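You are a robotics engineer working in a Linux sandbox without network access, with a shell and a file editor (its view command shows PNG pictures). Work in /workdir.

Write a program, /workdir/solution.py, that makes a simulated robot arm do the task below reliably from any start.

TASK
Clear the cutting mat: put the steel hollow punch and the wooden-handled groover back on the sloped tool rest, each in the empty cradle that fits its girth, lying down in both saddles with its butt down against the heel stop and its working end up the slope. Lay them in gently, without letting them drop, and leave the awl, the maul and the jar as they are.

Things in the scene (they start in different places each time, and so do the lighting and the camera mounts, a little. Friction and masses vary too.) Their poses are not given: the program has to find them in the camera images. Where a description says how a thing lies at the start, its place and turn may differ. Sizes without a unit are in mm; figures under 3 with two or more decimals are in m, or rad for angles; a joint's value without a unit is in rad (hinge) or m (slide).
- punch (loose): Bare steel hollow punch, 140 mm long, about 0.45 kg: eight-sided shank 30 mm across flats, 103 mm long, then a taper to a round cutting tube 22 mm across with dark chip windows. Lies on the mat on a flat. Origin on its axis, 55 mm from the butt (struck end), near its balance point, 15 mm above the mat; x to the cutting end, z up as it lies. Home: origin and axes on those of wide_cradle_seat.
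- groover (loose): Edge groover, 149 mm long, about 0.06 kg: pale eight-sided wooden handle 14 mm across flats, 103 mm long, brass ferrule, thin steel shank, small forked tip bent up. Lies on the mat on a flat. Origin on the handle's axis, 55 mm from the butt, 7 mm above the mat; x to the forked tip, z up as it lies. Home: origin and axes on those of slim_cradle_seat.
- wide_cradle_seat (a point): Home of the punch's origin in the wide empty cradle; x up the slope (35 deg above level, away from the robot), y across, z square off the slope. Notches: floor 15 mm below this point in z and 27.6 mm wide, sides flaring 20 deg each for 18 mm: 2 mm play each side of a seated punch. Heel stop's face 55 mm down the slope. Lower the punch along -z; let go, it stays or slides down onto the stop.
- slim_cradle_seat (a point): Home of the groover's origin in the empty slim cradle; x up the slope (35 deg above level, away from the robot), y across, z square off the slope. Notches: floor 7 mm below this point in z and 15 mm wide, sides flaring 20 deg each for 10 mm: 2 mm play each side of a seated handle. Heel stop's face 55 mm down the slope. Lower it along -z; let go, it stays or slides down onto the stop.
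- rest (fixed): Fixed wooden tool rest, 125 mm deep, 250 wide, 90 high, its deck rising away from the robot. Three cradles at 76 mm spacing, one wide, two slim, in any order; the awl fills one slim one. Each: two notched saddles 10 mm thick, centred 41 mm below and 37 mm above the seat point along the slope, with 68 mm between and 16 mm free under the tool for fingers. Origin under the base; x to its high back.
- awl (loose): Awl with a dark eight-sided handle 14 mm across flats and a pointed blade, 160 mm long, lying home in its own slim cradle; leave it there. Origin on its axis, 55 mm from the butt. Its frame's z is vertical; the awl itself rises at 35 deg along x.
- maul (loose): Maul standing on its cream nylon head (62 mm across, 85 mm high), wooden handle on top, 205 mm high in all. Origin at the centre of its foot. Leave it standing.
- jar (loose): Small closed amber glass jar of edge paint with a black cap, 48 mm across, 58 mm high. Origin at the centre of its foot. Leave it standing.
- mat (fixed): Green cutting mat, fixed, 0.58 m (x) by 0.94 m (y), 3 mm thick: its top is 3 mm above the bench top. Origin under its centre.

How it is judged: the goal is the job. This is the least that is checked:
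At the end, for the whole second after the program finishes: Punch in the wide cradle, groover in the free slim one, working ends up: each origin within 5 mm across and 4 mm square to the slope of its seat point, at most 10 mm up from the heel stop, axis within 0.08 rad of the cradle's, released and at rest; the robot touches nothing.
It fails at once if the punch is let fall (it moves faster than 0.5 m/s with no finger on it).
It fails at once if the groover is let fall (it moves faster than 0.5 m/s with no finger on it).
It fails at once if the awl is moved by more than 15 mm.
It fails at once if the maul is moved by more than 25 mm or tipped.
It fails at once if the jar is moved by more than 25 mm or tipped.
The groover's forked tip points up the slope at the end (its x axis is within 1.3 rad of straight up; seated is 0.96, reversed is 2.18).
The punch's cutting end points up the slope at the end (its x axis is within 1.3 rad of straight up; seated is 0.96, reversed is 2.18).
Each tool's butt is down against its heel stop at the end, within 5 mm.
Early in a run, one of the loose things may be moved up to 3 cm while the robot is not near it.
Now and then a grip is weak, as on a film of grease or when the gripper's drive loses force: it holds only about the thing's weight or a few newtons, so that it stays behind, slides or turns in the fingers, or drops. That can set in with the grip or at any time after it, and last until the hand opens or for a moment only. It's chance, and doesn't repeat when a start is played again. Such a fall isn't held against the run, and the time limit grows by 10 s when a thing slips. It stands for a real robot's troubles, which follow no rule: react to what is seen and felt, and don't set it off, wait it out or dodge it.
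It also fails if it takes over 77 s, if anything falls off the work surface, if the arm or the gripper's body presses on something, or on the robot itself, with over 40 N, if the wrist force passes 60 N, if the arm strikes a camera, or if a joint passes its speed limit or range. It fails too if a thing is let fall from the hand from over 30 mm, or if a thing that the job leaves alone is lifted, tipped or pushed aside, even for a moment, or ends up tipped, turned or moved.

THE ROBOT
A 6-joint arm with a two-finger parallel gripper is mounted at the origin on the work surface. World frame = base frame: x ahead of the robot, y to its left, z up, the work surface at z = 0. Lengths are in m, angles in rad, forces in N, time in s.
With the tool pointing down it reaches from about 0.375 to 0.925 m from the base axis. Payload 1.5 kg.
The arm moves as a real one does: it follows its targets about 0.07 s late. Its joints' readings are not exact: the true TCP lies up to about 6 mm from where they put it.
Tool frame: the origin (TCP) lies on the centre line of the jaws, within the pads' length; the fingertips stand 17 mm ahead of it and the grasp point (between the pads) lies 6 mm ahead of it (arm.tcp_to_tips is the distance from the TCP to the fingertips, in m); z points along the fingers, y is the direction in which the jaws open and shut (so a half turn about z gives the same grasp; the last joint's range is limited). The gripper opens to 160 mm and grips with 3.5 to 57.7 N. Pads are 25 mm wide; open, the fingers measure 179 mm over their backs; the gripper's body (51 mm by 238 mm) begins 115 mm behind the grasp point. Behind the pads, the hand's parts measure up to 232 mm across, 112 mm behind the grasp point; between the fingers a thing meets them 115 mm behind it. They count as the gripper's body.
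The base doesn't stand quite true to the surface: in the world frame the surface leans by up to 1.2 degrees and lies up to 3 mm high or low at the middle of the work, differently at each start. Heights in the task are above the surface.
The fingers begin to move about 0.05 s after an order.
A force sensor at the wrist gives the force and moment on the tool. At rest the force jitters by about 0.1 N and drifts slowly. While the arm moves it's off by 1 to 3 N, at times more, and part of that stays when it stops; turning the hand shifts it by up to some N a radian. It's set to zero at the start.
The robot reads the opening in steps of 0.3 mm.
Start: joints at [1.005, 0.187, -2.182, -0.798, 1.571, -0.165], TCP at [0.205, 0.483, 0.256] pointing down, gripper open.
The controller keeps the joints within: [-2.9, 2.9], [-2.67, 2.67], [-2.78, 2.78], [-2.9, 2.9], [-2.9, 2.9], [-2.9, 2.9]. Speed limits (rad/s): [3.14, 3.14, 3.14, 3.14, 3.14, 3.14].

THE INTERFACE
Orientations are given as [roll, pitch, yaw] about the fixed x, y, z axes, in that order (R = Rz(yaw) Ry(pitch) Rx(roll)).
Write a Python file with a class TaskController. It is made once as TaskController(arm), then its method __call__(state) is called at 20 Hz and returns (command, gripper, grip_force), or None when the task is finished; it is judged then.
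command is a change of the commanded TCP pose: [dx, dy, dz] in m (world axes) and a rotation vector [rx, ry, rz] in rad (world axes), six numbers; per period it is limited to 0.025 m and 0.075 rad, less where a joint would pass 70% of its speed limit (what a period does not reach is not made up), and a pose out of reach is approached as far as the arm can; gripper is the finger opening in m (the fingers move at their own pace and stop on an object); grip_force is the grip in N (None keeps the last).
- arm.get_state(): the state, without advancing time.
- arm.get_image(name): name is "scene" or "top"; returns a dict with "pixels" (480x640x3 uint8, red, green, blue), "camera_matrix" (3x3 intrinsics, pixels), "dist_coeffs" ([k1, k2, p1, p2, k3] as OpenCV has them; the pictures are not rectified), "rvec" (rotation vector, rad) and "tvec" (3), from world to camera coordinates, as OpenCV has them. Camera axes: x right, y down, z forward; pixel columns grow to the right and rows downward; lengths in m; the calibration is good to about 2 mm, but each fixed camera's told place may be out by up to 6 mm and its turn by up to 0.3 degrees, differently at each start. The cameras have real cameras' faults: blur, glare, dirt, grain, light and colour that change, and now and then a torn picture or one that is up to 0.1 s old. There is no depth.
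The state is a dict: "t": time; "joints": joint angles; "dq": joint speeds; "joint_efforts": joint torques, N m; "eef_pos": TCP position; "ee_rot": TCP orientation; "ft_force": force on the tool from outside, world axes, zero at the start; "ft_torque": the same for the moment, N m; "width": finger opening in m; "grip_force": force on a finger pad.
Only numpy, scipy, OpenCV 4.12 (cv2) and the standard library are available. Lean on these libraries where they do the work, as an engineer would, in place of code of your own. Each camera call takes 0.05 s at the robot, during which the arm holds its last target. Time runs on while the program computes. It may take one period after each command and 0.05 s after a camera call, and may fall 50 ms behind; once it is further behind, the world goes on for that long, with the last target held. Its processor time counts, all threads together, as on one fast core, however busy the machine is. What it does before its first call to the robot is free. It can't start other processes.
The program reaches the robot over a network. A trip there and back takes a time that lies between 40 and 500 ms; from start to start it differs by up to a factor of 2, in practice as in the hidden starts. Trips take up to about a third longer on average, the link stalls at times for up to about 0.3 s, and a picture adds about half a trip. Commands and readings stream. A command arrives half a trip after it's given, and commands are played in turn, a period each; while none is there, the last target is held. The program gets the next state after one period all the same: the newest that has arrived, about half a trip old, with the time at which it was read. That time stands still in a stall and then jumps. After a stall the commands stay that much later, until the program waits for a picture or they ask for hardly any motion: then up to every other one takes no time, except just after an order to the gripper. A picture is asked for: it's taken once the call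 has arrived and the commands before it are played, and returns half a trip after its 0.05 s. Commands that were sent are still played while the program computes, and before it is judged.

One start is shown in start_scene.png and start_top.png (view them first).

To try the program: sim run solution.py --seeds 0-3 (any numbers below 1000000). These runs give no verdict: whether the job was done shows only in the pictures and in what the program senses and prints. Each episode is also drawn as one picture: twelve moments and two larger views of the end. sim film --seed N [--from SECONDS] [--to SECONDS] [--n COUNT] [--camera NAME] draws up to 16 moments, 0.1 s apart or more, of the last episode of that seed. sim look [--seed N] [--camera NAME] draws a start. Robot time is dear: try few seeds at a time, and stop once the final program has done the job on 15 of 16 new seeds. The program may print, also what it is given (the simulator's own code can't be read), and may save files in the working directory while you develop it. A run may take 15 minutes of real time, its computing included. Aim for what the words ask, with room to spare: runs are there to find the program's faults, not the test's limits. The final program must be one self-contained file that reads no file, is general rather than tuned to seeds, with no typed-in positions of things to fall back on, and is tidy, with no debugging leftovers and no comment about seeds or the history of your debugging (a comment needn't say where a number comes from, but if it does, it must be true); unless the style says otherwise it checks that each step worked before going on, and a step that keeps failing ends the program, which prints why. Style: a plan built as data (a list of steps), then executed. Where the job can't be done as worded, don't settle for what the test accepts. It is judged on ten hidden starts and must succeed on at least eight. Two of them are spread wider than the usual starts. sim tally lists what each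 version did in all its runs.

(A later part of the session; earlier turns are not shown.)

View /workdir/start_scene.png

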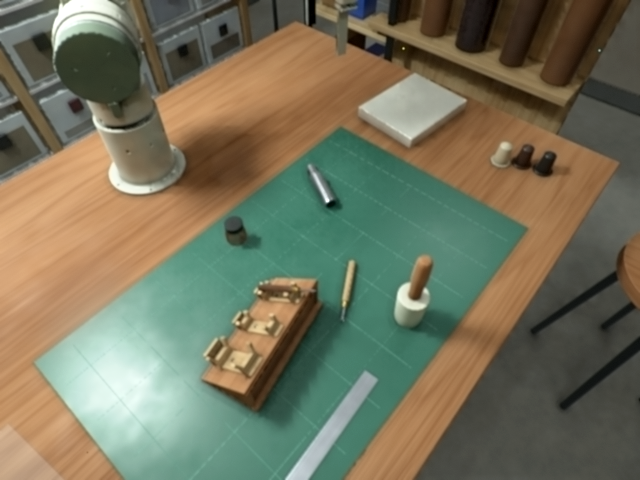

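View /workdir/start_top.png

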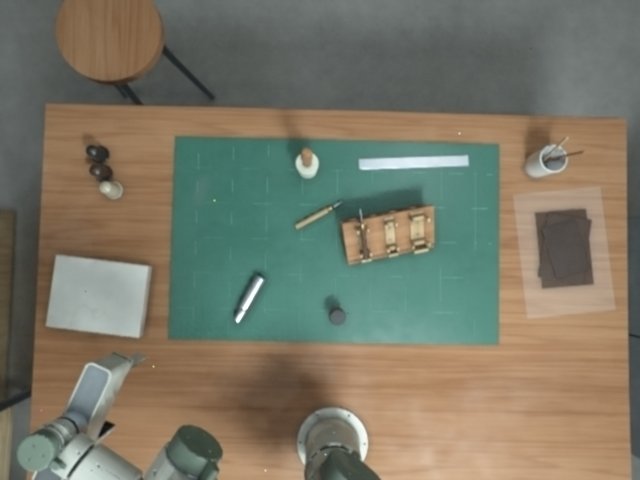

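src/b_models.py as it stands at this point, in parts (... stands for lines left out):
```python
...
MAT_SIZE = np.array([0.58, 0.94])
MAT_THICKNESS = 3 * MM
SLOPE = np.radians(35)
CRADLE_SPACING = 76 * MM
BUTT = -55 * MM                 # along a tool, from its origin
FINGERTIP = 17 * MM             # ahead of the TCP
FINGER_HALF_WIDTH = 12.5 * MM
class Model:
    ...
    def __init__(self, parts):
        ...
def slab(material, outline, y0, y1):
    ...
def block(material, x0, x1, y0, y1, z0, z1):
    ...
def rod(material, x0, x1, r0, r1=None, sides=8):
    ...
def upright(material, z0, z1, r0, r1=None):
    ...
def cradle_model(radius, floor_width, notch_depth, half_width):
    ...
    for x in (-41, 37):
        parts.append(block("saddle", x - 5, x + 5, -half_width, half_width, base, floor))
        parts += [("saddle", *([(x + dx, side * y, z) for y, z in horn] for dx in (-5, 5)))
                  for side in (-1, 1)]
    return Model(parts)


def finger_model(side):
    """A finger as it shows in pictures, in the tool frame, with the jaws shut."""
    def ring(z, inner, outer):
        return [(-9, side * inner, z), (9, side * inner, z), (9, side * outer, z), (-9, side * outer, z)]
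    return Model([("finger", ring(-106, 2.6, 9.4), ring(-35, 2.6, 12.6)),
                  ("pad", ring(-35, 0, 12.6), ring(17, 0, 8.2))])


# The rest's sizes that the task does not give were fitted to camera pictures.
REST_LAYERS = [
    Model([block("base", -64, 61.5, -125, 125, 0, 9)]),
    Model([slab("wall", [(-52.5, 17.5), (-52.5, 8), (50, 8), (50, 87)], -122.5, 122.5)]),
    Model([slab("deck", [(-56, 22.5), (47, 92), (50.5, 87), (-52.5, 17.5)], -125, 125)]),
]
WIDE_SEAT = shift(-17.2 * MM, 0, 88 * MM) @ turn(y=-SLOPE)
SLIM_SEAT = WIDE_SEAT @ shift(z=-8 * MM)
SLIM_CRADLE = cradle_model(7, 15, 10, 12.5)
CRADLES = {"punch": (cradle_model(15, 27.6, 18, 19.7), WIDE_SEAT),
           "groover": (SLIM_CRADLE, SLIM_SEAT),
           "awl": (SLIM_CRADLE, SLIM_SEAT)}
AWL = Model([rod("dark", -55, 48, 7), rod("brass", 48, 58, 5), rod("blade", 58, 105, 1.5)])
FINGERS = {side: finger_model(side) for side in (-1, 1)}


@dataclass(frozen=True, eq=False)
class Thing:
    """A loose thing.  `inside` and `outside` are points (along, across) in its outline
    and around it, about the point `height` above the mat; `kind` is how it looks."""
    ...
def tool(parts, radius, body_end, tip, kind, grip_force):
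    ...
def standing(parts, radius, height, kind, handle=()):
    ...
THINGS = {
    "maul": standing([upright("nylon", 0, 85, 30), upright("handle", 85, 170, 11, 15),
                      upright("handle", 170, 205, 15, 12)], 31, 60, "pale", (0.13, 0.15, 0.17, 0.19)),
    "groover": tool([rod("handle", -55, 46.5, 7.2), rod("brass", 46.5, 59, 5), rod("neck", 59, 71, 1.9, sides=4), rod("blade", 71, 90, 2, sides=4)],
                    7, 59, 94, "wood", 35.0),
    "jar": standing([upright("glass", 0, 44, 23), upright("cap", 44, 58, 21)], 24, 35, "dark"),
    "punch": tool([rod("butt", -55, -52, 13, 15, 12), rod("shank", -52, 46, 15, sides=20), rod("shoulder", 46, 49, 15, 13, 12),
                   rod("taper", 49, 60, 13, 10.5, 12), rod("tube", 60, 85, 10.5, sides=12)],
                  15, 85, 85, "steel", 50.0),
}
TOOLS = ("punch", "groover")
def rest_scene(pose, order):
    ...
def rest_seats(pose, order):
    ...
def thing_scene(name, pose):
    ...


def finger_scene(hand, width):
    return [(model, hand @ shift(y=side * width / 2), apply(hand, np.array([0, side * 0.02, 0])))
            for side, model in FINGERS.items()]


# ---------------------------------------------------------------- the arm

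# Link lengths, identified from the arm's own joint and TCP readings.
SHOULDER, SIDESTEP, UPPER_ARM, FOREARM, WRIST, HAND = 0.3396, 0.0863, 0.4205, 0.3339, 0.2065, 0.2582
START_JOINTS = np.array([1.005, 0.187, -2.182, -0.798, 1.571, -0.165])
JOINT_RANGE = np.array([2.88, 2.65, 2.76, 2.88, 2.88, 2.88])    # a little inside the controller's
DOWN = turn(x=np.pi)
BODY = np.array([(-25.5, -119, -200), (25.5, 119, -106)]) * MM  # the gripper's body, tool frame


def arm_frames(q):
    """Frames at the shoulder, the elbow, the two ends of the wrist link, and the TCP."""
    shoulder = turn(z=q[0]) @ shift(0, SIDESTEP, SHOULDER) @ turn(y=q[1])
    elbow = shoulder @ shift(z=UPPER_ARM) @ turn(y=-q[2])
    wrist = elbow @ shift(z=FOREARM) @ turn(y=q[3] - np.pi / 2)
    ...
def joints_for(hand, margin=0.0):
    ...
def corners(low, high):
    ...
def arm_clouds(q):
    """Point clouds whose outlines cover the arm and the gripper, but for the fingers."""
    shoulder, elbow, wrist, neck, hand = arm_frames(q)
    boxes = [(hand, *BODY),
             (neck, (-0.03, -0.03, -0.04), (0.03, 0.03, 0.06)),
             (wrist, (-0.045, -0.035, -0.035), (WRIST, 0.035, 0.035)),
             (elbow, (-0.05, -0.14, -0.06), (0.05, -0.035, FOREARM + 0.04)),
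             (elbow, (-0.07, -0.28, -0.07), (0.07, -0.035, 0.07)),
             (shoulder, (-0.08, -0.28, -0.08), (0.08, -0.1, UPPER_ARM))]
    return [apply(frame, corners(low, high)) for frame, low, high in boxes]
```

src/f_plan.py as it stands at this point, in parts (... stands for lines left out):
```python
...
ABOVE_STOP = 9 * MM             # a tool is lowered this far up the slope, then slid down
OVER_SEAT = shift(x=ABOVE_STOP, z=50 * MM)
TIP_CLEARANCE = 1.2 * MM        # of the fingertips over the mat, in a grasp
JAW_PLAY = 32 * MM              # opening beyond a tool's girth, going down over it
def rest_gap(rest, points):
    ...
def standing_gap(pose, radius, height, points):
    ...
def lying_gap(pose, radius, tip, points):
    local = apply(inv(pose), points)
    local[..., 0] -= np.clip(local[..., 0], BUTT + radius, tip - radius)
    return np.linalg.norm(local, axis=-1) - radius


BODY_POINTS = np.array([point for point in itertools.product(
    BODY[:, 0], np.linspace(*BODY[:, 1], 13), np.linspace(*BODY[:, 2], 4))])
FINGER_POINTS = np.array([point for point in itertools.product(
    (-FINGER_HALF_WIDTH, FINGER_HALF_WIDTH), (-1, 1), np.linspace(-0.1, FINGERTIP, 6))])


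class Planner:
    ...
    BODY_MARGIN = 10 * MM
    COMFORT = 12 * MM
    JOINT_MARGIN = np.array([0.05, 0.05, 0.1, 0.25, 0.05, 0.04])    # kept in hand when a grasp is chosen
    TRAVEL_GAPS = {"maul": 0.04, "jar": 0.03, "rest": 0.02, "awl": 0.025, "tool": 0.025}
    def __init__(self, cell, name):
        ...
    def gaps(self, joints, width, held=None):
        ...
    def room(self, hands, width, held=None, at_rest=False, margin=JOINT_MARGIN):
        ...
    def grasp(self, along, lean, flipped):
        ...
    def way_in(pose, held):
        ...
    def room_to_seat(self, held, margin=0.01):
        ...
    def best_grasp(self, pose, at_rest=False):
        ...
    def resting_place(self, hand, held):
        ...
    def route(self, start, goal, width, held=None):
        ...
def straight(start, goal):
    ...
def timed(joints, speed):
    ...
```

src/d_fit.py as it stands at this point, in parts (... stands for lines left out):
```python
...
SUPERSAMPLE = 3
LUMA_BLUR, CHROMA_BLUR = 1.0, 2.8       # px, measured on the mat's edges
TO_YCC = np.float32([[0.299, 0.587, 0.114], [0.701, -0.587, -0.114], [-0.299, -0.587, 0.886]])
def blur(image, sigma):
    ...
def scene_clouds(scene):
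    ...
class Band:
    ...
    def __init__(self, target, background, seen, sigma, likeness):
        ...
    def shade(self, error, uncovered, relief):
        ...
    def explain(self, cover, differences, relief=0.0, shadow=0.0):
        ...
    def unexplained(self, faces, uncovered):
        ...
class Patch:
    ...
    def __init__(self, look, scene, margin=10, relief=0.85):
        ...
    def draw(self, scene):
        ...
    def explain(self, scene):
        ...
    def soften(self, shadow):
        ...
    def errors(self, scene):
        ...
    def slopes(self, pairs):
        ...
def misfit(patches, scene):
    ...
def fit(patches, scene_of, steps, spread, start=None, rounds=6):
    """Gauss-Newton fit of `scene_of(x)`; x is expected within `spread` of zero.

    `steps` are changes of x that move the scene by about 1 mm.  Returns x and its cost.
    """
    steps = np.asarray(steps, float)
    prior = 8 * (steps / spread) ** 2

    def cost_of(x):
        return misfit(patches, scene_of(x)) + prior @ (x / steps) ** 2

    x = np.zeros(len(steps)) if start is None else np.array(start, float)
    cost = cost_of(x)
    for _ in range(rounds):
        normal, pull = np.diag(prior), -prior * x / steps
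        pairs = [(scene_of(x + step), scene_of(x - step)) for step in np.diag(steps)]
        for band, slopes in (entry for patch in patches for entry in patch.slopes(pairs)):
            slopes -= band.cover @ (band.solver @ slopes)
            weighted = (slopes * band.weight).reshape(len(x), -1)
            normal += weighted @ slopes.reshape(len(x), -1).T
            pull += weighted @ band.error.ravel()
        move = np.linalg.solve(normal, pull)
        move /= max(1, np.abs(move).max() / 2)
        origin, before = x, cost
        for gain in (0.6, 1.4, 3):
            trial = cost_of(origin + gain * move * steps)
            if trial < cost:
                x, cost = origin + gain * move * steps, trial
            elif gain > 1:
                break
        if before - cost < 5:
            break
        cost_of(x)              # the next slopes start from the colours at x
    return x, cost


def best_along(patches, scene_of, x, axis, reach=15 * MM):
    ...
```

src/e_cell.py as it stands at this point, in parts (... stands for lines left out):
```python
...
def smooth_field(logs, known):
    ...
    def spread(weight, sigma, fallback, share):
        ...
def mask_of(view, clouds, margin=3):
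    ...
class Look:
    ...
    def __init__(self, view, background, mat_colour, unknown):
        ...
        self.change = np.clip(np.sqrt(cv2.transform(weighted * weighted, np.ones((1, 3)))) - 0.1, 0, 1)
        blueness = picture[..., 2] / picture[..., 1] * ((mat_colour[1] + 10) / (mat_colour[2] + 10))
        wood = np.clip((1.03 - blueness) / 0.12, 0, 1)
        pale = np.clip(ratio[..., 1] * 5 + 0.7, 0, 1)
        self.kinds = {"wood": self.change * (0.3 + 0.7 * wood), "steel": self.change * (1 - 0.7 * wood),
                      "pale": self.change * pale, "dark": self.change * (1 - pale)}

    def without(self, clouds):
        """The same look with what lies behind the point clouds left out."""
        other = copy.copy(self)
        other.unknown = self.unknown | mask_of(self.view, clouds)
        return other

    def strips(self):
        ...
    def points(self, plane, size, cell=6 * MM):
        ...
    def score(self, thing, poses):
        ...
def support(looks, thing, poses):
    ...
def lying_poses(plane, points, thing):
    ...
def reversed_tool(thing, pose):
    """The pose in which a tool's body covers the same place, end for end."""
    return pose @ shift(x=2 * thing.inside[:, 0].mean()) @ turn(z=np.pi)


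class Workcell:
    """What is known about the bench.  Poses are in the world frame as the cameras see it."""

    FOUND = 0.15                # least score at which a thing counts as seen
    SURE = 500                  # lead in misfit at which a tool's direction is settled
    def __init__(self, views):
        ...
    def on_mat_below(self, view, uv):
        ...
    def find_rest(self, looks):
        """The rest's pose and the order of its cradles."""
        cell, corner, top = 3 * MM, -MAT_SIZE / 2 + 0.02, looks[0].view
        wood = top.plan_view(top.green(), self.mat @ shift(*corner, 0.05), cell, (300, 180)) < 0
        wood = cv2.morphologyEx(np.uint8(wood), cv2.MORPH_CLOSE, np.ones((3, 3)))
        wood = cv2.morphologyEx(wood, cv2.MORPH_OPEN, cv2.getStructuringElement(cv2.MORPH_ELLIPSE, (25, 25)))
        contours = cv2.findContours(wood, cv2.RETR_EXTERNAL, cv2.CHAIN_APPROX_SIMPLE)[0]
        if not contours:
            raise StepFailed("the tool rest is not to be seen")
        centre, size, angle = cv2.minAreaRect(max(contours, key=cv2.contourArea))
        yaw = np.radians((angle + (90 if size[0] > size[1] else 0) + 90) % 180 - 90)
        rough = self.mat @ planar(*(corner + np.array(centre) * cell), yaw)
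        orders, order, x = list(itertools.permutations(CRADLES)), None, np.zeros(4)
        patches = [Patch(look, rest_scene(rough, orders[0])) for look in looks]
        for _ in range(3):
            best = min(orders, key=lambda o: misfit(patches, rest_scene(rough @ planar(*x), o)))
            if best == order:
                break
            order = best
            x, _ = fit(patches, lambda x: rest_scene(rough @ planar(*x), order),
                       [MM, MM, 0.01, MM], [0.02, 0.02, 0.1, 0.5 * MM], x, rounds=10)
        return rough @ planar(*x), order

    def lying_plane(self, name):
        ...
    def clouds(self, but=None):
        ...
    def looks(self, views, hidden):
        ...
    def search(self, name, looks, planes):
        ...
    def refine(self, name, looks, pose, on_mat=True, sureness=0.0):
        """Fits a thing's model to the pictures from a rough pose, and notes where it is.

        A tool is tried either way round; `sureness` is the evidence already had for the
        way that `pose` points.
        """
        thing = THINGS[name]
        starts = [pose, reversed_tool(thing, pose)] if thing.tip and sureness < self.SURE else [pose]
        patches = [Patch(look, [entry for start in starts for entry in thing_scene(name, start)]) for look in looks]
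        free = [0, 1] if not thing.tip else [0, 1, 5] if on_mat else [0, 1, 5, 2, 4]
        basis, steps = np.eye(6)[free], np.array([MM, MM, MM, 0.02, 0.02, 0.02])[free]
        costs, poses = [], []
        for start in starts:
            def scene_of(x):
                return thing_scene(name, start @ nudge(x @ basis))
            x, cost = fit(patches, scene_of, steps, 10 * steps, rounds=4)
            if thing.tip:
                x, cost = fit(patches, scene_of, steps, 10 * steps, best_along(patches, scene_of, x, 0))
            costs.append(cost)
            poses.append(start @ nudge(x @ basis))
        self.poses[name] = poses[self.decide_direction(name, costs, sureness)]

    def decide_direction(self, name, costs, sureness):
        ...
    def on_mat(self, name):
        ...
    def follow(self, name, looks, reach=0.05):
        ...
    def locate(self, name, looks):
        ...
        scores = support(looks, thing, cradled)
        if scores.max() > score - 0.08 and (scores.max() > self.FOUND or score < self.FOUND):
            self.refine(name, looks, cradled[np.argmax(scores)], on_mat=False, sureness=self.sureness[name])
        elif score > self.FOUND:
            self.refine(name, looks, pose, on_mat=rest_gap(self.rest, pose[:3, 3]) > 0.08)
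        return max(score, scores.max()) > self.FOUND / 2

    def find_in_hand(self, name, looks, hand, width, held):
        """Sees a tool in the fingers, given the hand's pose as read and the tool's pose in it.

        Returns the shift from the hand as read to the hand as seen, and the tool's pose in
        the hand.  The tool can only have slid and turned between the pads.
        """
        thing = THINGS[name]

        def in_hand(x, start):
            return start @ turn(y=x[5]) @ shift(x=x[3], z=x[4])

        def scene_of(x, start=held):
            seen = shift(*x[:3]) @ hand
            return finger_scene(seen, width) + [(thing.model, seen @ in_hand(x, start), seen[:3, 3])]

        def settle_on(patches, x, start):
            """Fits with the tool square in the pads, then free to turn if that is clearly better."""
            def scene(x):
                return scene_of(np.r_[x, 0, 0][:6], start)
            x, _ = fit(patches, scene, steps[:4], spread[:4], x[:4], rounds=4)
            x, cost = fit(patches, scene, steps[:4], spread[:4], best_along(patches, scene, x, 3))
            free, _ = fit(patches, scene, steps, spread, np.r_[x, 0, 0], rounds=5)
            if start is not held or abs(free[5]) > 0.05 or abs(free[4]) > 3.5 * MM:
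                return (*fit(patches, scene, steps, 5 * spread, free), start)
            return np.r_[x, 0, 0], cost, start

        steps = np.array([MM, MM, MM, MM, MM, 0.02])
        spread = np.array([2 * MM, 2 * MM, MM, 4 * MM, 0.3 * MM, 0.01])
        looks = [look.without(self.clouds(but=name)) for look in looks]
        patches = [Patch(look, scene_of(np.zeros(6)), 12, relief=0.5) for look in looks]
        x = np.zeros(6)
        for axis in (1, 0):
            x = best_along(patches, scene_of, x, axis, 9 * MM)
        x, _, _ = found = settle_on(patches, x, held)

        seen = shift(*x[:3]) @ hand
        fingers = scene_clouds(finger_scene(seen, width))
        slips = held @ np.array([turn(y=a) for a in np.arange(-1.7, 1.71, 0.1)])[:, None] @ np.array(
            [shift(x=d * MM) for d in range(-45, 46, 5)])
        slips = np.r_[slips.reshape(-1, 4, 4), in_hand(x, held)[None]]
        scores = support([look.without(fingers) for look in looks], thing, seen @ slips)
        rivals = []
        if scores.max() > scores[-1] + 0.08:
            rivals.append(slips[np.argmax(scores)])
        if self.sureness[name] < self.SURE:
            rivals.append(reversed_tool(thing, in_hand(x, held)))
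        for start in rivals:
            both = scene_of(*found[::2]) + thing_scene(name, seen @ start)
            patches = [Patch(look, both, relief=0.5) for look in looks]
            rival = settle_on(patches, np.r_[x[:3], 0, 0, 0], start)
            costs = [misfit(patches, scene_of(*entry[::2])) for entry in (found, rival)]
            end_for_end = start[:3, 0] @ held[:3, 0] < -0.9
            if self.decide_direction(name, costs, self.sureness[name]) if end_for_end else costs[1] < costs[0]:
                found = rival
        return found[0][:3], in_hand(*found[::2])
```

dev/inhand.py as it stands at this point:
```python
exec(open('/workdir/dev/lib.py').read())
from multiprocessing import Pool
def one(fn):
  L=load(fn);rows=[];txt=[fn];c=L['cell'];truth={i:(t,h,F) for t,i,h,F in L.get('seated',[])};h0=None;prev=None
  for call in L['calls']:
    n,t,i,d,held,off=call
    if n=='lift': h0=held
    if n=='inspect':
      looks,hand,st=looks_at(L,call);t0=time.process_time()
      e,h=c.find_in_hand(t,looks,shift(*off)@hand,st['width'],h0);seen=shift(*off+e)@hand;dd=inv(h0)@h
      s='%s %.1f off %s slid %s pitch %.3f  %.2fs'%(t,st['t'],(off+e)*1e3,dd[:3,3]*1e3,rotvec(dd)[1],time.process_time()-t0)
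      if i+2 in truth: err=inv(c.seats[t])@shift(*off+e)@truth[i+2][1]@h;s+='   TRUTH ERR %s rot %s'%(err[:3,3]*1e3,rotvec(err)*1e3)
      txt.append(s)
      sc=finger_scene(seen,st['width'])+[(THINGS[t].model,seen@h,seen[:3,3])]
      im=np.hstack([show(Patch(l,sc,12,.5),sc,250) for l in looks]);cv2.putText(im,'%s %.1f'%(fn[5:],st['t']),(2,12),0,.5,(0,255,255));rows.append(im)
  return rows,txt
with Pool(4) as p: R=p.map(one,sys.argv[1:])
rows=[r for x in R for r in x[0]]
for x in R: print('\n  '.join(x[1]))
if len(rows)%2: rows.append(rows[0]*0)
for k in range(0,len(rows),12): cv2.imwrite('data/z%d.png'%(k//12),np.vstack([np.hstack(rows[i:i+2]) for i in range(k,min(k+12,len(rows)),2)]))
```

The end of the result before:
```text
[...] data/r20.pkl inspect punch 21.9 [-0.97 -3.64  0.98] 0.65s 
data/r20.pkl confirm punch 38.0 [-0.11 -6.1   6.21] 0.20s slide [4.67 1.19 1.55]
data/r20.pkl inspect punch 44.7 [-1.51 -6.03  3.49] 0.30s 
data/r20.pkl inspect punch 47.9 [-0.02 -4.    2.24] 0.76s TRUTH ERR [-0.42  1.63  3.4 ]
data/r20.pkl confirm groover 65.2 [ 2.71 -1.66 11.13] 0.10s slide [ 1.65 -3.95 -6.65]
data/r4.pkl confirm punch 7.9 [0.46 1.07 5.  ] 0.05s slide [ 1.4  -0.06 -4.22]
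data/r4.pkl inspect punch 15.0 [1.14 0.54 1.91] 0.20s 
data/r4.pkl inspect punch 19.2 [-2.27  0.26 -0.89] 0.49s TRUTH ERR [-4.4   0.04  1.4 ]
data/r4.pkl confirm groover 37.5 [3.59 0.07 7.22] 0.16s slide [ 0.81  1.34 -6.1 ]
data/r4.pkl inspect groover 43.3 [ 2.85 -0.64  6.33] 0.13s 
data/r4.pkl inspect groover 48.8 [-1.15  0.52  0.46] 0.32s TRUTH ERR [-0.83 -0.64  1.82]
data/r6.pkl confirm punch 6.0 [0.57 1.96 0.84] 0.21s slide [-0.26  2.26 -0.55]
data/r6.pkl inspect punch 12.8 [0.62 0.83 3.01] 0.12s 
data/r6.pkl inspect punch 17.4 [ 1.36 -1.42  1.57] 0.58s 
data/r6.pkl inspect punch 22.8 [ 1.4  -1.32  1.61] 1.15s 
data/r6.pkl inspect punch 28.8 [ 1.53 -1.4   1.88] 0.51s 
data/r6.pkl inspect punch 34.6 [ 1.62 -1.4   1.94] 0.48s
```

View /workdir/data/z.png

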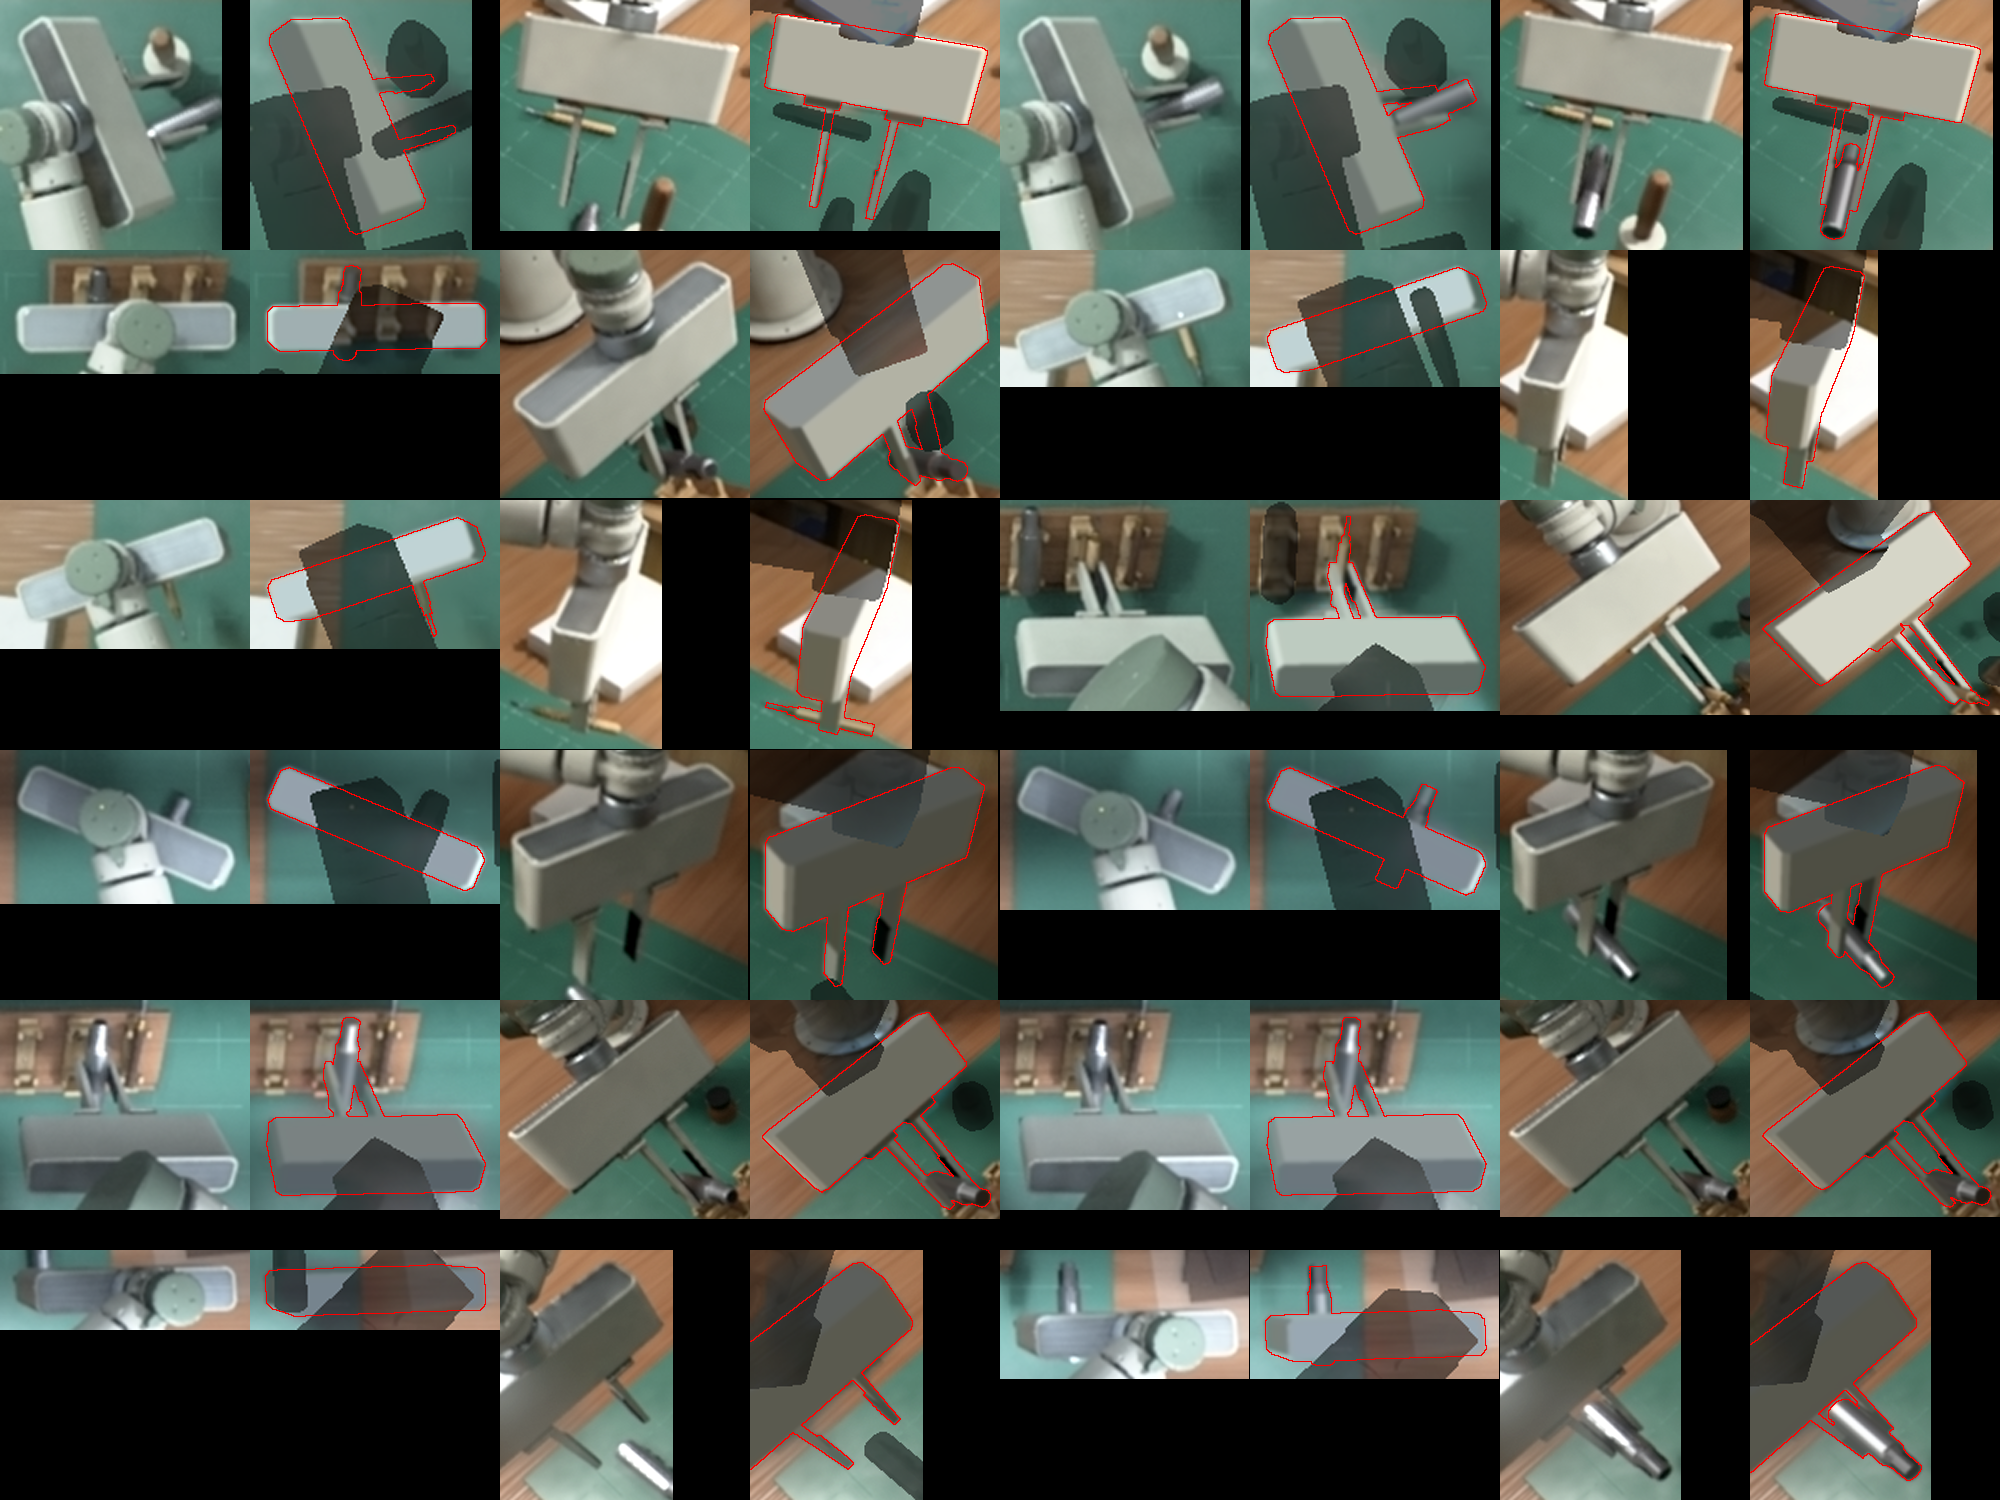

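```bash
cd /workdir; export OPENBLAS_NUM_THREADS=1; python3 - <<'E'
s=open('src/b_models.py').read()
a=s.index("def finger_model");b=s.index("# The rest's sizes")
s=s[:a]+'''def finger_model(side):
    """A finger on its slide, in the tool frame, with the jaws shut."""
    def ring(z, inner, outer):
        return [(x, side * y, z) for x, y in ((-12.5, inner), (12.5, inner), (12.5, outer), (-12.5, outer))]
    return Model([(f"slide{side}", ring(-118, -4, 39), ring(-106, -4, 39)),
                  (f"finger{side}", ring(-106, 3, 12), ring(-37.5, 3, 9.7)),
                  (f"pad{side}", ring(-37.5, 0, 9.7), ring(17, 0, 8.5))])


def body_model():
    half = [(24.5, -111), (24.5, 111), (17.5, 118), (-17.5, 118)]
    outline = half + [(-x, -y) for x, y in half]
    return Model([("body", *([(x, y, z) for x, y in outline] for z in (-119, -200)))])


'''+s[b:]
s=s.replace("# The rest's sizes that the task does not give were","# Sizes that the task does not give were").replace("FINGERS = {side","GRIPPER_BODY = body_model()\nFINGERS = {side")
s=s.replace('''arm and the gripper, but for the fingers."""''','''gripper's body (the first) and the arm."""''').replace("boxes = [(hand, *BODY),","boxes = [(hand, (-0.0255, -0.119, -0.2), (0.0255, 0.119, -0.118)),")
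s=s.replace("BODY = np.array([(-25.5, -119, -200), (25.5, 119, -106)]) * MM  # the gripper's body, tool frame\n","")
s=s.replace("# ---------------------------------------------------------------- the arm",'''def body_scene(hand):
    return [(GRIPPER_BODY, hand, apply(hand, np.array([0, 0, -0.2])))]


def load_scene(name, hand, held):
    return [(THINGS[name].model, hand @ held, hand[:3, 3])]


# ---------------------------------------------------------------- the arm''')
open('src/b_models.py','w').write(s)
s=open('src/f_plan.py').read()
s=s.replace("    BODY[:, 0], np.linspace(*BODY[:, 1], 13), np.linspace(*BODY[:, 2], 4))])","    (-0.0255, 0.0255), np.linspace(-0.119, 0.119, 13), np.linspace(-0.2, -0.106, 4))])")
open('src/f_plan.py','w').write(s)
s=open('src/d_fit.py').read()
s=s.replace("    prior = 8 * (steps / spread) ** 2","    prior = 60 * (steps / spread) ** 2      # weighty, since neighbouring pixels err together")
open('src/d_fit.py','w').write(s)
s=open('src/e_cell.py').read()
s=s.replace("[0.02, 0.02, 0.1, 0.5 * MM]","[0.05, 0.05, 0.3, MM]").replace("steps, 10 * steps","steps, 25 * steps")
s=s[:s.index("    def find_in_hand")]+'''    def find_hand(self, looks, hand, scene_at, height_spread):
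        """The shift from a hand's expected pose to where it is seen; `scene_at` draws it."""
        def scene_of(x):
            return scene_at(shift(*x) @ hand)

        patches, x = [Patch(look, scene_at(hand), 9, relief=0.3) for look in looks], np.zeros(3)
        for axis in (1, 0):
            x = best_along(patches, scene_of, x, axis, 6 * MM)
        return fit(patches, scene_of, np.full(3, MM), np.array([2 * MM, 2 * MM, height_spread]), x)[0]

    def find_slip(self, name, looks, hand, width, held):
        """The tool's pose in the hand: `held`, unless it is clearly seen to lie otherwise.

        Between the pads a tool can only have slid and turned about the jaws' axis.
        """
        thing, fingers = THINGS[name], finger_scene(hand, width)
        turns = np.array([turn(y=a) for a in np.arange(-20, 21) * 0.08])
        slides = np.array([shift(x=d * MM) for d in range(-45, 46, 5)])
        slips = (turns[:, None] @ slides).reshape(-1, 4, 4)
        slight = (np.abs(slips[:, 0, 3]) < 8 * MM) & (slips[:, 0, 0] > np.cos(0.1))
        scores = support([look.without(scene_clouds(fingers), 1) for look in looks], thing, hand @ held @ slips)
        rivals = [(held @ slips[np.argmax(scores)], self.SLIP)] if scores.max() > scores[slight].max() + 0.04 else []
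        if self.sureness[name] < self.SURE:
            rivals.append((reversed_tool(thing, held), self.sureness[name] + self.SLIP / 2))
        self.dbg=[round(float(scores[slight].max()),2),round(float(scores.max()),2)]
        for rival, lead in rivals:
            both = load_scene(name, hand, held) + load_scene(name, hand, rival)
            patches, results = [Patch(look, both, relief=0.5) for look in looks], []
            for start, spread in ((held, np.array([0.7 * MM, 0.5 * MM, 0.01])), (rival, np.array([0.01, 3 * MM, 0.2]))):
                def pose_of(x):
                    return start @ turn(y=x[2]) @ shift(x=x[0], z=x[1])
                x, cost = fit(patches, lambda x: fingers + load_scene(name, hand, pose_of(x)), [MM, MM, 0.02], spread)
                results.append((cost, pose_of(x)))
            self.dbg+=[int(results[0][0]-results[1][0]),int(results[0][0])]
            if results[1][0] + lead < results[0][0]:
                return results[1][1]
        return held


'''
s=s.replace("    SURE = 500 ","    SLIP = 600                  # lead in misfit at which a slip in the fingers is believed\n    SURE = 500 ")
s=s.replace("def without(self, clouds):","def without(self, clouds, margin=3):").replace("self.unknown | mask_of(self.view, clouds)","self.unknown | mask_of(self.view, clouds, margin)")
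open('src/e_cell.py','w').write(s)
E
cat > dev/inhand.py <<'E'
exec(open('/workdir/dev/lib.py').read())
from multiprocessing import Pool
a0=arm_clouds
def one(fn):
  global arm_clouds
  L=load(fn);txt=[fn];c=L['cell'];truth={i:(t,h,F) for t,i,h,F in L.get('seated',[])};O=np.zeros(3)
  for call in L['calls']:
    n,t,i,d,held,off=call
    if n=='confirm' and i+1<len(L['shots']):
      arm_clouds=lambda q:a0(q)[1:]
      looks,hand,st=looks_at(L,call);arm_clouds=a0;t0=time.process_time()
      O=O+c.find_hand([l.without(c.clouds()) for l in looks],shift(*O)@hand,lambda h:finger_scene(h,st['width'])+body_scene(h),MM);txt.append('confirm %s %.2fs'%(O*1e3,time.process_time()-t0))
    if n=='lift':
      s2=[k for k in L['states'] if k['tag']=='lift' and k['t']>st['t']][0];sl=(inv(shift(*O)@arm_frames(s2['joints'])[4]@held)@d['poses'][t])[:3,3];h0=held@shift(x=sl[0]);O[2]=off[2];txt.append('  slide %s'%(sl*1e3))
    if n=='inspect':
      looks,hand,st=looks_at(L,call);t0=time.process_time();looks=[l.without(c.clouds(but=t)) for l in looks];w=st['width'];c.sureness[t]=1e4
      if hand[1,3]<0: O=O+c.find_hand(looks,shift(*O)@hand,lambda h:finger_scene(h,w)+load_scene(t,h,h0),.7*MM)
      seen=shift(*O)@hand;h=c.find_slip(t,looks,seen,w,h0);dd=inv(h0)@h
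      s='%s %.1f off %s slid %s pitch %.3f %s %.2fs'%(t,st['t'],O*1e3,dd[:3,3]*1e3,rotvec(dd)[1],c.dbg,time.process_time()-t0)
      if i+2 in truth: err=inv(c.seats[t])@shift(*O)@truth[i+2][1]@h0;s+='   TRUTH ERR %s'%(err[:3,3]*1e3)
      txt.append(s)
      if EMU:
        s='      '
        for e in(turn(y=.25),turn(y=-.25),turn(y=.8),shift(x=.02),shift(x=-.02)):
          dd=inv(h0)@c.find_slip(t,looks,seen,w,h0@e);s+=' | %.0f %.2f %s'%(dd[0,3]*1e3,rotvec(dd)[1],c.dbg[:3])
        txt.append(s)
  return txt
EMU=sys.argv[1]=='e'
with Pool(4) as p: R=p.map(one,sys.argv[2:])
for x in R: print('\n  '.join(x))
E
python3 dev/inhand.py e data/r3.pkl data/r20.pkl data/r4.pkl data/r6.pkl
```

```text
data/r3.pkl
  confirm [0.26 3.2  2.26] 0.33s
    slide [-2.81  1.89  2.19]
  punch 13.3 off [0.26 3.2  4.55] slid [0. 0. 0.] pitch 0.000 [0.62, 0.62] 0.01s
         | 0 0.25 [0.6, 0.62] | -1 0.08 [0.57, 0.62, 1883] | 0 0.08 [0.51, 0.62, 2281] | 20 0.00 [0.42, 0.62, -761] | -27 1.36 [0.54, 0.64, 5535]
  punch 17.8 off [ 1.26 -1.88  4.1 ] slid [0. 0. 0.] pitch 0.000 [0.38, 0.46, -167, 7676] 0.52s   TRUTH ERR [-5.97 -0.84  2.09]
         | 4 -0.03 [0.38, 0.45, 4103] | 8 -0.04 [0.38, 0.46, 3610] | 5 -0.02 [0.21, 0.46, 9466] | 20 0.00 [0.44, 0.47] | 8 -0.04 [0.3, 0.46, 3289]
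  confirm [ 2.75 -0.7   5.75] 0.27s
    slide [ 3.01 -1.7  -2.93]
  groover 40.0 off [ 2.75 -0.7   3.17] slid [0. 0. 0.] pitch 0.000 [0.61, 0.61] 0.01s
         | -3 -0.02 [0.5, 0.61, 3278] | -1 -0.01 [0.56, 0.61, 2343] | -2 -0.03 [0.11, 0.61, 6667] | -2 -0.02 [0.53, 0.61, 1146] | -20 0.00 [0.44, 0.61, 262]
  groover 45.1 off [ 2.76 -2.02  4.72] slid [0. 0. 0.] pitch 0.000 [0.4, 0.45, 405, 19134] 0.48s   TRUTH ERR [-0.29  0.03  2.61]
         | 17 -0.09 [0.35, 0.45, 2971] | 6 -0.10 [0.33, 0.46, 1859] | 6 -0.10 [0.25, 0.45, 7889] | 5 -0.11 [0.4, 0.5, 1517] | 6 -0.10 [0.36, 0.43, 1089]
data/r20.pkl
  confirm [ 2.22 -0.12  1.72] 0.39s
    slide [-2.46 -1.04  1.49]
  punch 13.2 off [ 2.22 -0.12  3.5 ] slid [0. 0. 0.] pitch 0.000 [0.42, 0.43] 0.01s
         | 0 0.25 [0.39, 0.43] | 0 -0.25 [0.39, 0.43] | -12 0.01 [0.14, 0.43, 10932] | 20 0.00 [0.42, 0.43] | -20 0.00 [0.41, 0.43]
  punch 17.4 off [ 2.5  -4.69  3.58] slid [0. 0. 0.] pitch 0.000 [0.53, 0.54] 0.45s
         | -11 -0.08 [0.41, 0.54, 3476] | 0 -0.25 [0.52, 0.53] | -11 -0.09 [0.27, 0.54, 9169] | -11 -0.01 [0.39, 0.53, 4966] | -20 0.00 [0.49, 0.54, 387]
  punch 21.9 off [ 2.79 -4.69  3.59] slid [0. 0. 0.] pitch 0.000 [0.56, 0.56] 0.29s
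         | -7 -0.03 [0.4, 0.56, 3801] | 0 -0.25 [0.53, 0.55] | -10 0.00 [0.29, 0.56, 9816] | -13 -0.01 [0.41, 0.55, 4615] | -11 -0.02 [0.5, 0.56, 850]
  confirm [-0.83 -5.82  4.74] 0.37s
    slide [5.37 0.86 3.02]
  punch 44.7 off [-1.11 -5.93  8.  ] slid [0. 0. 0.] pitch 0.000 [0.39, 0.39] 0.34s
         | 0 0.25 [0.38, 0.39] | -3 0.06 [0.32, 0.38, 2221] | -3 0.04 [0.29, 0.39, 5572] | -2 0.09 [0.28, 0.38, 6735] | -20 0.00 [0.35, 0.39]
  punch 47.9 off [ 3.2  -5.41  7.27] slid [0. 0. 0.] pitch 0.000 [0.55, 0.55] 0.38s   TRUTH ERR [5.66 0.01 5.81]
         | -11 -0.00 [0.44, 0.54, 4819] | -9 -0.02 [0.48, 0.54, 2211] | -7 -0.02 [0.3, 0.55, 9724] | -7 -0.02 [0.43, 0.55, 4652] | -20 0.00 [0.51, 0.55]
  confirm [ 2.7  -2.26  8.84] 0.29s
    slide [ 1.71 -3.39 -4.35]
data/r4.pkl
  confirm [0.01 2.47 0.88] 0.21s
    slide [ 2.36  1.06 -0.11]
  punch 15.0 off [0.01 2.47 1.06] slid [0. 0. 0.] pitch 0.000 [0.46, 0.46] 0.01s
         | 0 0.25 [0.42, 0.46] | 0 -0.00 [0.41, 0.46, 4017] | 1 -0.01 [0.15, 0.46, 11818] | -0 0.03 [0.4, 0.46, 2658] | 0 -0.01 [0.36, 0.46, 5188]
  punch 19.2 off [-0.1  -0.33  0.96] slid [0. 0. 0.] pitch 0.000 [0.44, 0.44] 0.34s   TRUTH ERR [-0.64 -0.08  1.65]
         | 19 -0.14 [0.38, 0.45, 1605] | -2 -0.02 [0.38, 0.45, 2433] | 14 -0.07 [0.24, 0.44, 3864] | 20 0.00 [0.41, 0.46, -2597] | 15 -0.08 [0.39, 0.46, 1601]
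  confirm [2.27 2.01 3.21] 0.32s
    slide [-0.11  3.49 -2.09]
  groover 43.3 off [2.27 2.01 1.44] slid [0. 0. 0.] pitch 0.000 [0.25, 0.29] 0.01s
         | 0 0.25 [0.27, 0.29] | 0 -0.25 [0.22, 0.29, 597] | 14 -0.00 [0.13, 0.29, 4429] | 20 0.00 [0.29, 0.29] | -20 0.00 [0.17, 0.3, 297]
  groover 48.8 off [ 3.7  -1.45  0.82] slid [0. 0. 0.] pitch 0.000 [0.13, 0.2, -516, 22762] 0.40s   TRUTH ERR [ 2.67 -1.55 -0.85]
         | 0 0.25 [0.12, 0.2, -91] | 0 -0.25 [0.19, 0.21] | 30 -0.06 [0.12, 0.2, 1722] | 20 0.00 [0.18, 0.24, -745] | -20 0.00 [0.14, 0.2, -502]
data/r6.pkl
  confirm [0.14 2.32 0.23] 0.29s
    slide [-0.8   2.36  0.06]
  punch 12.8 off [0.14 2.32 0.53] slid [0. 0. 0.] pitch 0.000 [0.4, 0.41] 0.01s
         | 0 0.25 [0.38, 0.41] | 0 -0.25 [0.38, 0.42] | 4 0.01 [0.24, 0.41, 5278] | 9 -0.05 [0.32, 0.41, 2204] | -20 0.00 [0.38, 0.53, -3039]
  punch 17.4 off [ 1.76 -1.45  1.57] slid [0. 0. 0.] pitch 0.000 [0.35, 0.38] 0.54s
         | 7 0.01 [0.32, 0.37, 1921] | 7 0.01 [0.32, 0.39, 5181] | 8 0.01 [0.32, 0.38, 5418] | 10 -0.06 [0.39, 0.45, 2424] | 8 0.01 [0.24, 0.38, 3532]
  punch 22.8 off [ 2.77 -1.76  2.48] slid [0. 0. 0.] pitch 0.000 [0.34, 0.4, -3044, 35411] 0.73s
         | 0 0.25 [0.29, 0.4, -1324] | 32 -0.19 [0.34, 0.4, 1386] | 33 -0.17 [0.29, 0.4, 2390] | 8 -0.04 [0.38, 0.45, 2610] | 7 0.01 [0.24, 0.38, 3109]
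  punch 28.8 off [ 2.94 -1.8   2.89] slid [0. 0. 0.] pitch 0.000 [0.35, 0.39, -3435, 36017] 0.79s
         | 0 0.25 [0.3, 0.4, -1598] | 9 -0.05 [0.33, 0.38, 3838] | 34 -0.16 [0.3, 0.39, 1951] | 6 -0.01 [0.37, 0.44, 2995] | 5 0.03 [0.22, 0.38, 3779]
  punch 34.6 off [ 2.94 -1.8   2.89] slid [0. 0. 0.] pitch 0.000 [0.34, 0.39, -3125, 36464] 0.45s
         | 0 0.25 [0.32, 0.39, -1207] | 34 -0.18 [0.32, 0.39, 1521] | 34 -0.16 [0.29, 0.39, 2720] | 9 -0.06 [0.39, 0.46, 2745] | 6 0.04 [0.23, 0.39, 3488]
```

```bash
cd /workdir; export OPENBLAS_NUM_THREADS=1; python3 - <<'E'
s=open('src/e_cell.py').read()
s=s[:s.index("    def find_hand")]+'''    def find_hand(self, looks, hand, width, load=None):
        """The shift from a hand's expected pose to where it is seen.

        The gripper's body gives the place; with a `load` (name, pose in the hand), the
        fingers and the tool then give the last word on the jaws' centre line.
        """
        def jaws(pose):
            return finger_scene(pose, width) + (load_scene(load[0], pose, load[1]) if load else [])

        def whole(x):
            return jaws(shift(*x) @ hand) + body_scene(shift(*x) @ hand)

        patches = [Patch(look, whole(np.zeros(3)), 8, relief=0.3) for look in looks]
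        x, _ = fit(patches, whole, np.full(3, MM), np.array([2 * MM, 2 * MM, MM]), rounds=7)
        if load:
            seen = shift(*x) @ hand
            body = scene_clouds(body_scene(seen))
            patches = [Patch(look.without(body), jaws(seen), 6, relief=0.3) for look in looks]
            x += hand[:3, 1] * fit(patches, lambda y: jaws(seen @ shift(y=y[0])), [MM], MM, rounds=4)[0]
        return x

    def find_slip(self, name, looks, hand, width, held):
        """The tool's pose in the hand: `held`, unless it is clearly seen to lie otherwise.

        Between the pads a tool can only have slid and turned about the jaws' axis.
        """
        thing, fingers = THINGS[name], finger_scene(hand, width)
        looks = [look.without(scene_clouds(body_scene(hand))) for look in looks]
        beside = [look.without(scene_clouds(fingers), 1) for look in looks]
        turns = np.array([turn(y=a) for a in np.arange(-20, 21) * 0.08])
        slides = np.array([shift(x=d * MM) for d in range(-45, 46, 5)])
        slips = held @ (turns[:, None] @ slides).reshape(-1, 4, 4)
        starts = [held, slips[np.argmax(support(beside, thing, hand @ slips))]]
        if self.sureness[name] < self.SURE:
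            starts.append(reversed_tool(thing, held))
        around = [entry for start in starts for entry in load_scene(name, hand, start)]
        patches = [Patch(look, around, relief=0.5) for look in looks]

        def fitted(start, spread):
            def pose_of(x):
                return start @ turn(y=x[2]) @ shift(x=x[0], z=x[1])
            x, cost = fit(patches, lambda x: fingers + load_scene(name, hand, pose_of(x)), [MM, MM, 0.02], spread)
            return cost, pose_of(x)

        to_beat = fitted(held, np.array([0.7 * MM, 0.5 * MM, 0.01]))[0] - self.SLIP
        cost, pose = min((fitted(start, np.array([0.02, 2 * MM, 0.3])) for start in starts), key=lambda f: f[0])
        before, after = support(beside, thing, hand @ np.array([held, pose]))
        self.dbg=[int(to_beat+self.SLIP-cost),round(float(after-before),2)]
        return pose if cost < to_beat and after > before - 0.02 else held


'''
s=s.replace("SLIP = 600 ","SLIP = 1300")
open('src/e_cell.py','w').write(s)
s=open('dev/inhand.py').read()
s=s.replace("a0=arm_clouds\n","a0=arm_clouds;arm_clouds=lambda q:a0(q)[1:]\n").replace(";arm_clouds=a0;",";").replace("lambda h:finger_scene(h,st['width'])+body_scene(h),MM)","st['width'])").replace("lambda h:finger_scene(h,w)+load_scene(t,h,h0),.7*MM)","w,(t,h0))")
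open('dev/inhand.py','w').write(s)
E
python3 dev/inhand.py e data/r3.pkl data/r20.pkl data/r4.pkl data/r6.pkl
```

```text
data/r3.pkl
  confirm [-0.01  2.66  2.39] 0.32s
    slide [-2.44  1.43  2.05]
  punch 13.3 off [-0.01  2.66  4.55] slid [0. 0. 0.] pitch 0.000 [918, 0.0] 0.38s
         | 0 0.25 [1771, -0.05] | -0 0.07 [1906, 0.07] | 4 0.52 [3069, 0.04] | 20 0.00 [106, -0.0] | -26 1.35 [5042, 0.05]
  punch 17.8 off [ 1.32 -2.23  5.58] slid [0. 0. 0.] pitch 0.000 [102, -0.0] 1.12s   TRUTH ERR [-4.69 -1.18  3.25]
         | 3 -0.02 [3755, 0.07] | 3 -0.04 [3852, 0.1] | 5 -0.04 [8530, 0.19] | 6 -0.05 [1848, 0.03] | 3 -0.03 [3338, 0.19]
  confirm [ 2.87 -0.82  6.65] 0.21s
    slide [ 3.1  -1.86 -3.83]
  groover 40.0 off [ 2.87 -0.82  3.17] slid [0. 0. 0.] pitch 0.000 [111, -0.0] 0.19s
         | -5 -0.01 [3362, 0.16] | -1 -0.02 [2409, 0.15] | -2 -0.01 [6795, 0.52] | 20 0.00 [1096, 0.09] | -20 0.00 [468, -0.14]
  groover 45.1 off [ 0.82 -1.89  5.76] slid [0. 0. 0.] pitch 0.000 [686, 0.02] 1.11s   TRUTH ERR [-1.15  0.24  4.59]
         | 6 -0.09 [3452, 0.12] | 7 -0.10 [2465, 0.2] | 7 -0.10 [7603, 0.2] | 20 0.00 [1082, 0.03] | -20 0.00 [849, 0.29]
data/r20.pkl
  confirm [ 2.47 -0.46  2.06] 0.20s
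    slide [-2.83 -0.83  1.15]
  punch 13.2 off [ 2.47 -0.46  3.5 ] slid [0. 0. 0.] pitch 0.000 [815, -0.01] 0.40s
         | -3 0.02 [5970, 0.06] | -4 0.03 [4328, 0.03] | -11 0.02 [10106, 0.33] | -11 0.02 [3700, 0.03] | -12 0.03 [2317, 0.16]
  punch 17.4 off [ 0.62 -4.02  2.14] slid [0. 0. 0.] pitch 0.000 [562, -0.0] 1.59s
         | -5 -0.08 [3630, 0.15] | -7 -0.01 [1926, 0.04] | -6 -0.08 [9301, 0.26] | -3 -0.10 [4836, 0.15] | -20 0.00 [996, 0.13]
  punch 21.9 off [ 0.14 -4.    1.56] slid [0. 0. 0.] pitch 0.000 [314, -0.01] 1.15s
         | -7 -0.07 [3681, 0.14] | -6 0.01 [2404, 0.07] | -6 -0.08 [9567, 0.28] | -1 -0.06 [4469, 0.19] | -20 0.00 [1249, 0.16]
  confirm [-1.95 -5.7   3.23] 0.36s
    slide [6.48 0.69 4.53]
  punch 44.7 off [-2.22 -6.04  6.3 ] slid [0. 0. 0.] pitch 0.000 [171, -0.0] 1.16s
         | -3 0.02 [3284, 0.05] | -3 0.03 [3027, 0.08] | 0 0.00 [5410, 0.11] | -3 0.13 [7195, 0.09] | -5 -0.04 [3145, 0.07]
  punch 47.9 off [ 0.71 -4.55  2.82] slid [0. 0. 0.] pitch 0.000 [979, 0.05] 1.25s   TRUTH ERR [2.16 0.96 3.66]
         | -7 -0.02 [4636, 0.22] | -7 -0.02 [1670, 0.14] | -8 -0.02 [9763, 0.35] | -7 -0.02 [4514, 0.17] | -8 -0.01 [1411, 0.11]
  confirm [ 1.98 -1.54  5.48] 0.12s
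    slide [ 2.44 -4.19 -1.01]
data/r4.pkl
  confirm [0.64 1.18 1.32] 0.15s
    slide [ 1.63 -0.18 -0.55]
  punch 15.0 off [0.64 1.18 1.06] slid [0. 0. 0.] pitch 0.000 [43, 0.02] 0.34s
         | 0 -0.01 [4405, 0.09] | 0 -0.02 [3631, 0.05] | 0 -0.01 [11733, 0.39] | 0 -0.01 [2747, 0.06] | 0 -0.02 [5106, 0.16]
  punch 19.2 off [-1.42  0.03 -0.26] slid [0. 0. 0.] pitch 0.000 [-18, -0.0] 1.29s   TRUTH ERR [-3.18  0.01  1.41]
         | 20 -0.10 [1747, 0.11] | 24 -0.10 [1445, 0.12] | 9 -0.04 [4530, 0.21] | 3 -0.06 [2422, 0.07] | 15 -0.08 [2037, 0.16]
  confirm [2.11 2.58 2.53] 0.23s
    slide [-0.15  4.07 -1.4 ]
  groover 43.3 off [2.11 2.58 1.44] slid [0. 0. 0.] pitch 0.000 [56, 0.05] 0.22s
         | 2 -0.00 [1588, 0.02] | 0 -0.25 [1019, 0.13] | 6 -0.00 [4964, 0.14] | 20 0.00 [451, -0.01] | -20 0.00 [483, 0.15]
  groover 48.8 off [-0.47  0.4   0.5 ] slid [0. 0. 0.] pitch 0.000 [116, -0.02] 1.00s   TRUTH ERR [-1.24 -0.61  1.41]
         | 0 0.25 [722, 0.07] | 0 -0.25 [1115, 0.02] | -7 -0.02 [2290, 0.11] | 20 0.00 [3, 0.0] | -20 0.00 [322, 0.11]
data/r6.pkl
  confirm [0.43 1.26 0.47] 0.20s
    slide [-0.01  1.59 -0.18]
  punch 12.8 off [0.43 1.26 0.53] slid [0. 0. 0.] pitch 0.000 [791, 0.03] 0.43s
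         | 6 -0.09 [2655, 0.01] | 0 -0.25 [275, 0.04] | 8 -0.17 [5890, 0.25] | 8 -0.07 [2167, 0.16] | -20 0.00 [1724, -0.02]
  punch 17.4 off [ 1.36 -1.22  0.82] slid [0. 0. 0.] pitch 0.000 [124, -0.0] 1.77s
         | 0 0.25 [0, 0.0] | 7 0.02 [5011, 0.08] | 7 0.00 [5318, 0.06] | 6 0.02 [3291, 0.01] | 5 0.04 [3536, 0.16]
  punch 22.8 off [ 1.6  -1.37  1.31] slid [0. 0. 0.] pitch 0.000 [571, 0.0] 1.71s
         | 6 0.02 [2069, 0.07] | 1 -0.05 [3389, 0.06] | 7 0.00 [5323, 0.06] | 5 0.03 [3430, 0.01] | 8 0.00 [2768, 0.16]
  punch 28.8 off [ 1.6  -1.37  1.31] slid [0. 0. 0.] pitch 0.000 [465, 0.0] 0.69s
         | 4 0.04 [2172, 0.05] | 6 0.02 [5210, 0.09] | 4 0.05 [5445, 0.01] | 4 0.06 [3754, -0.01] | 5 0.04 [3708, 0.19]
  punch 34.6 off [ 1.6  -1.38  1.31] slid [0. 0. 0.] pitch 0.000 [376, -0.02] 0.90s
         | 8 0.02 [1788, 0.08] | 8 0.01 [4437, 0.08] | 9 -0.03 [4946, 0.05] | 4 0.03 [3549, -0.0] | 7 0.03 [2920, 0.16]
```

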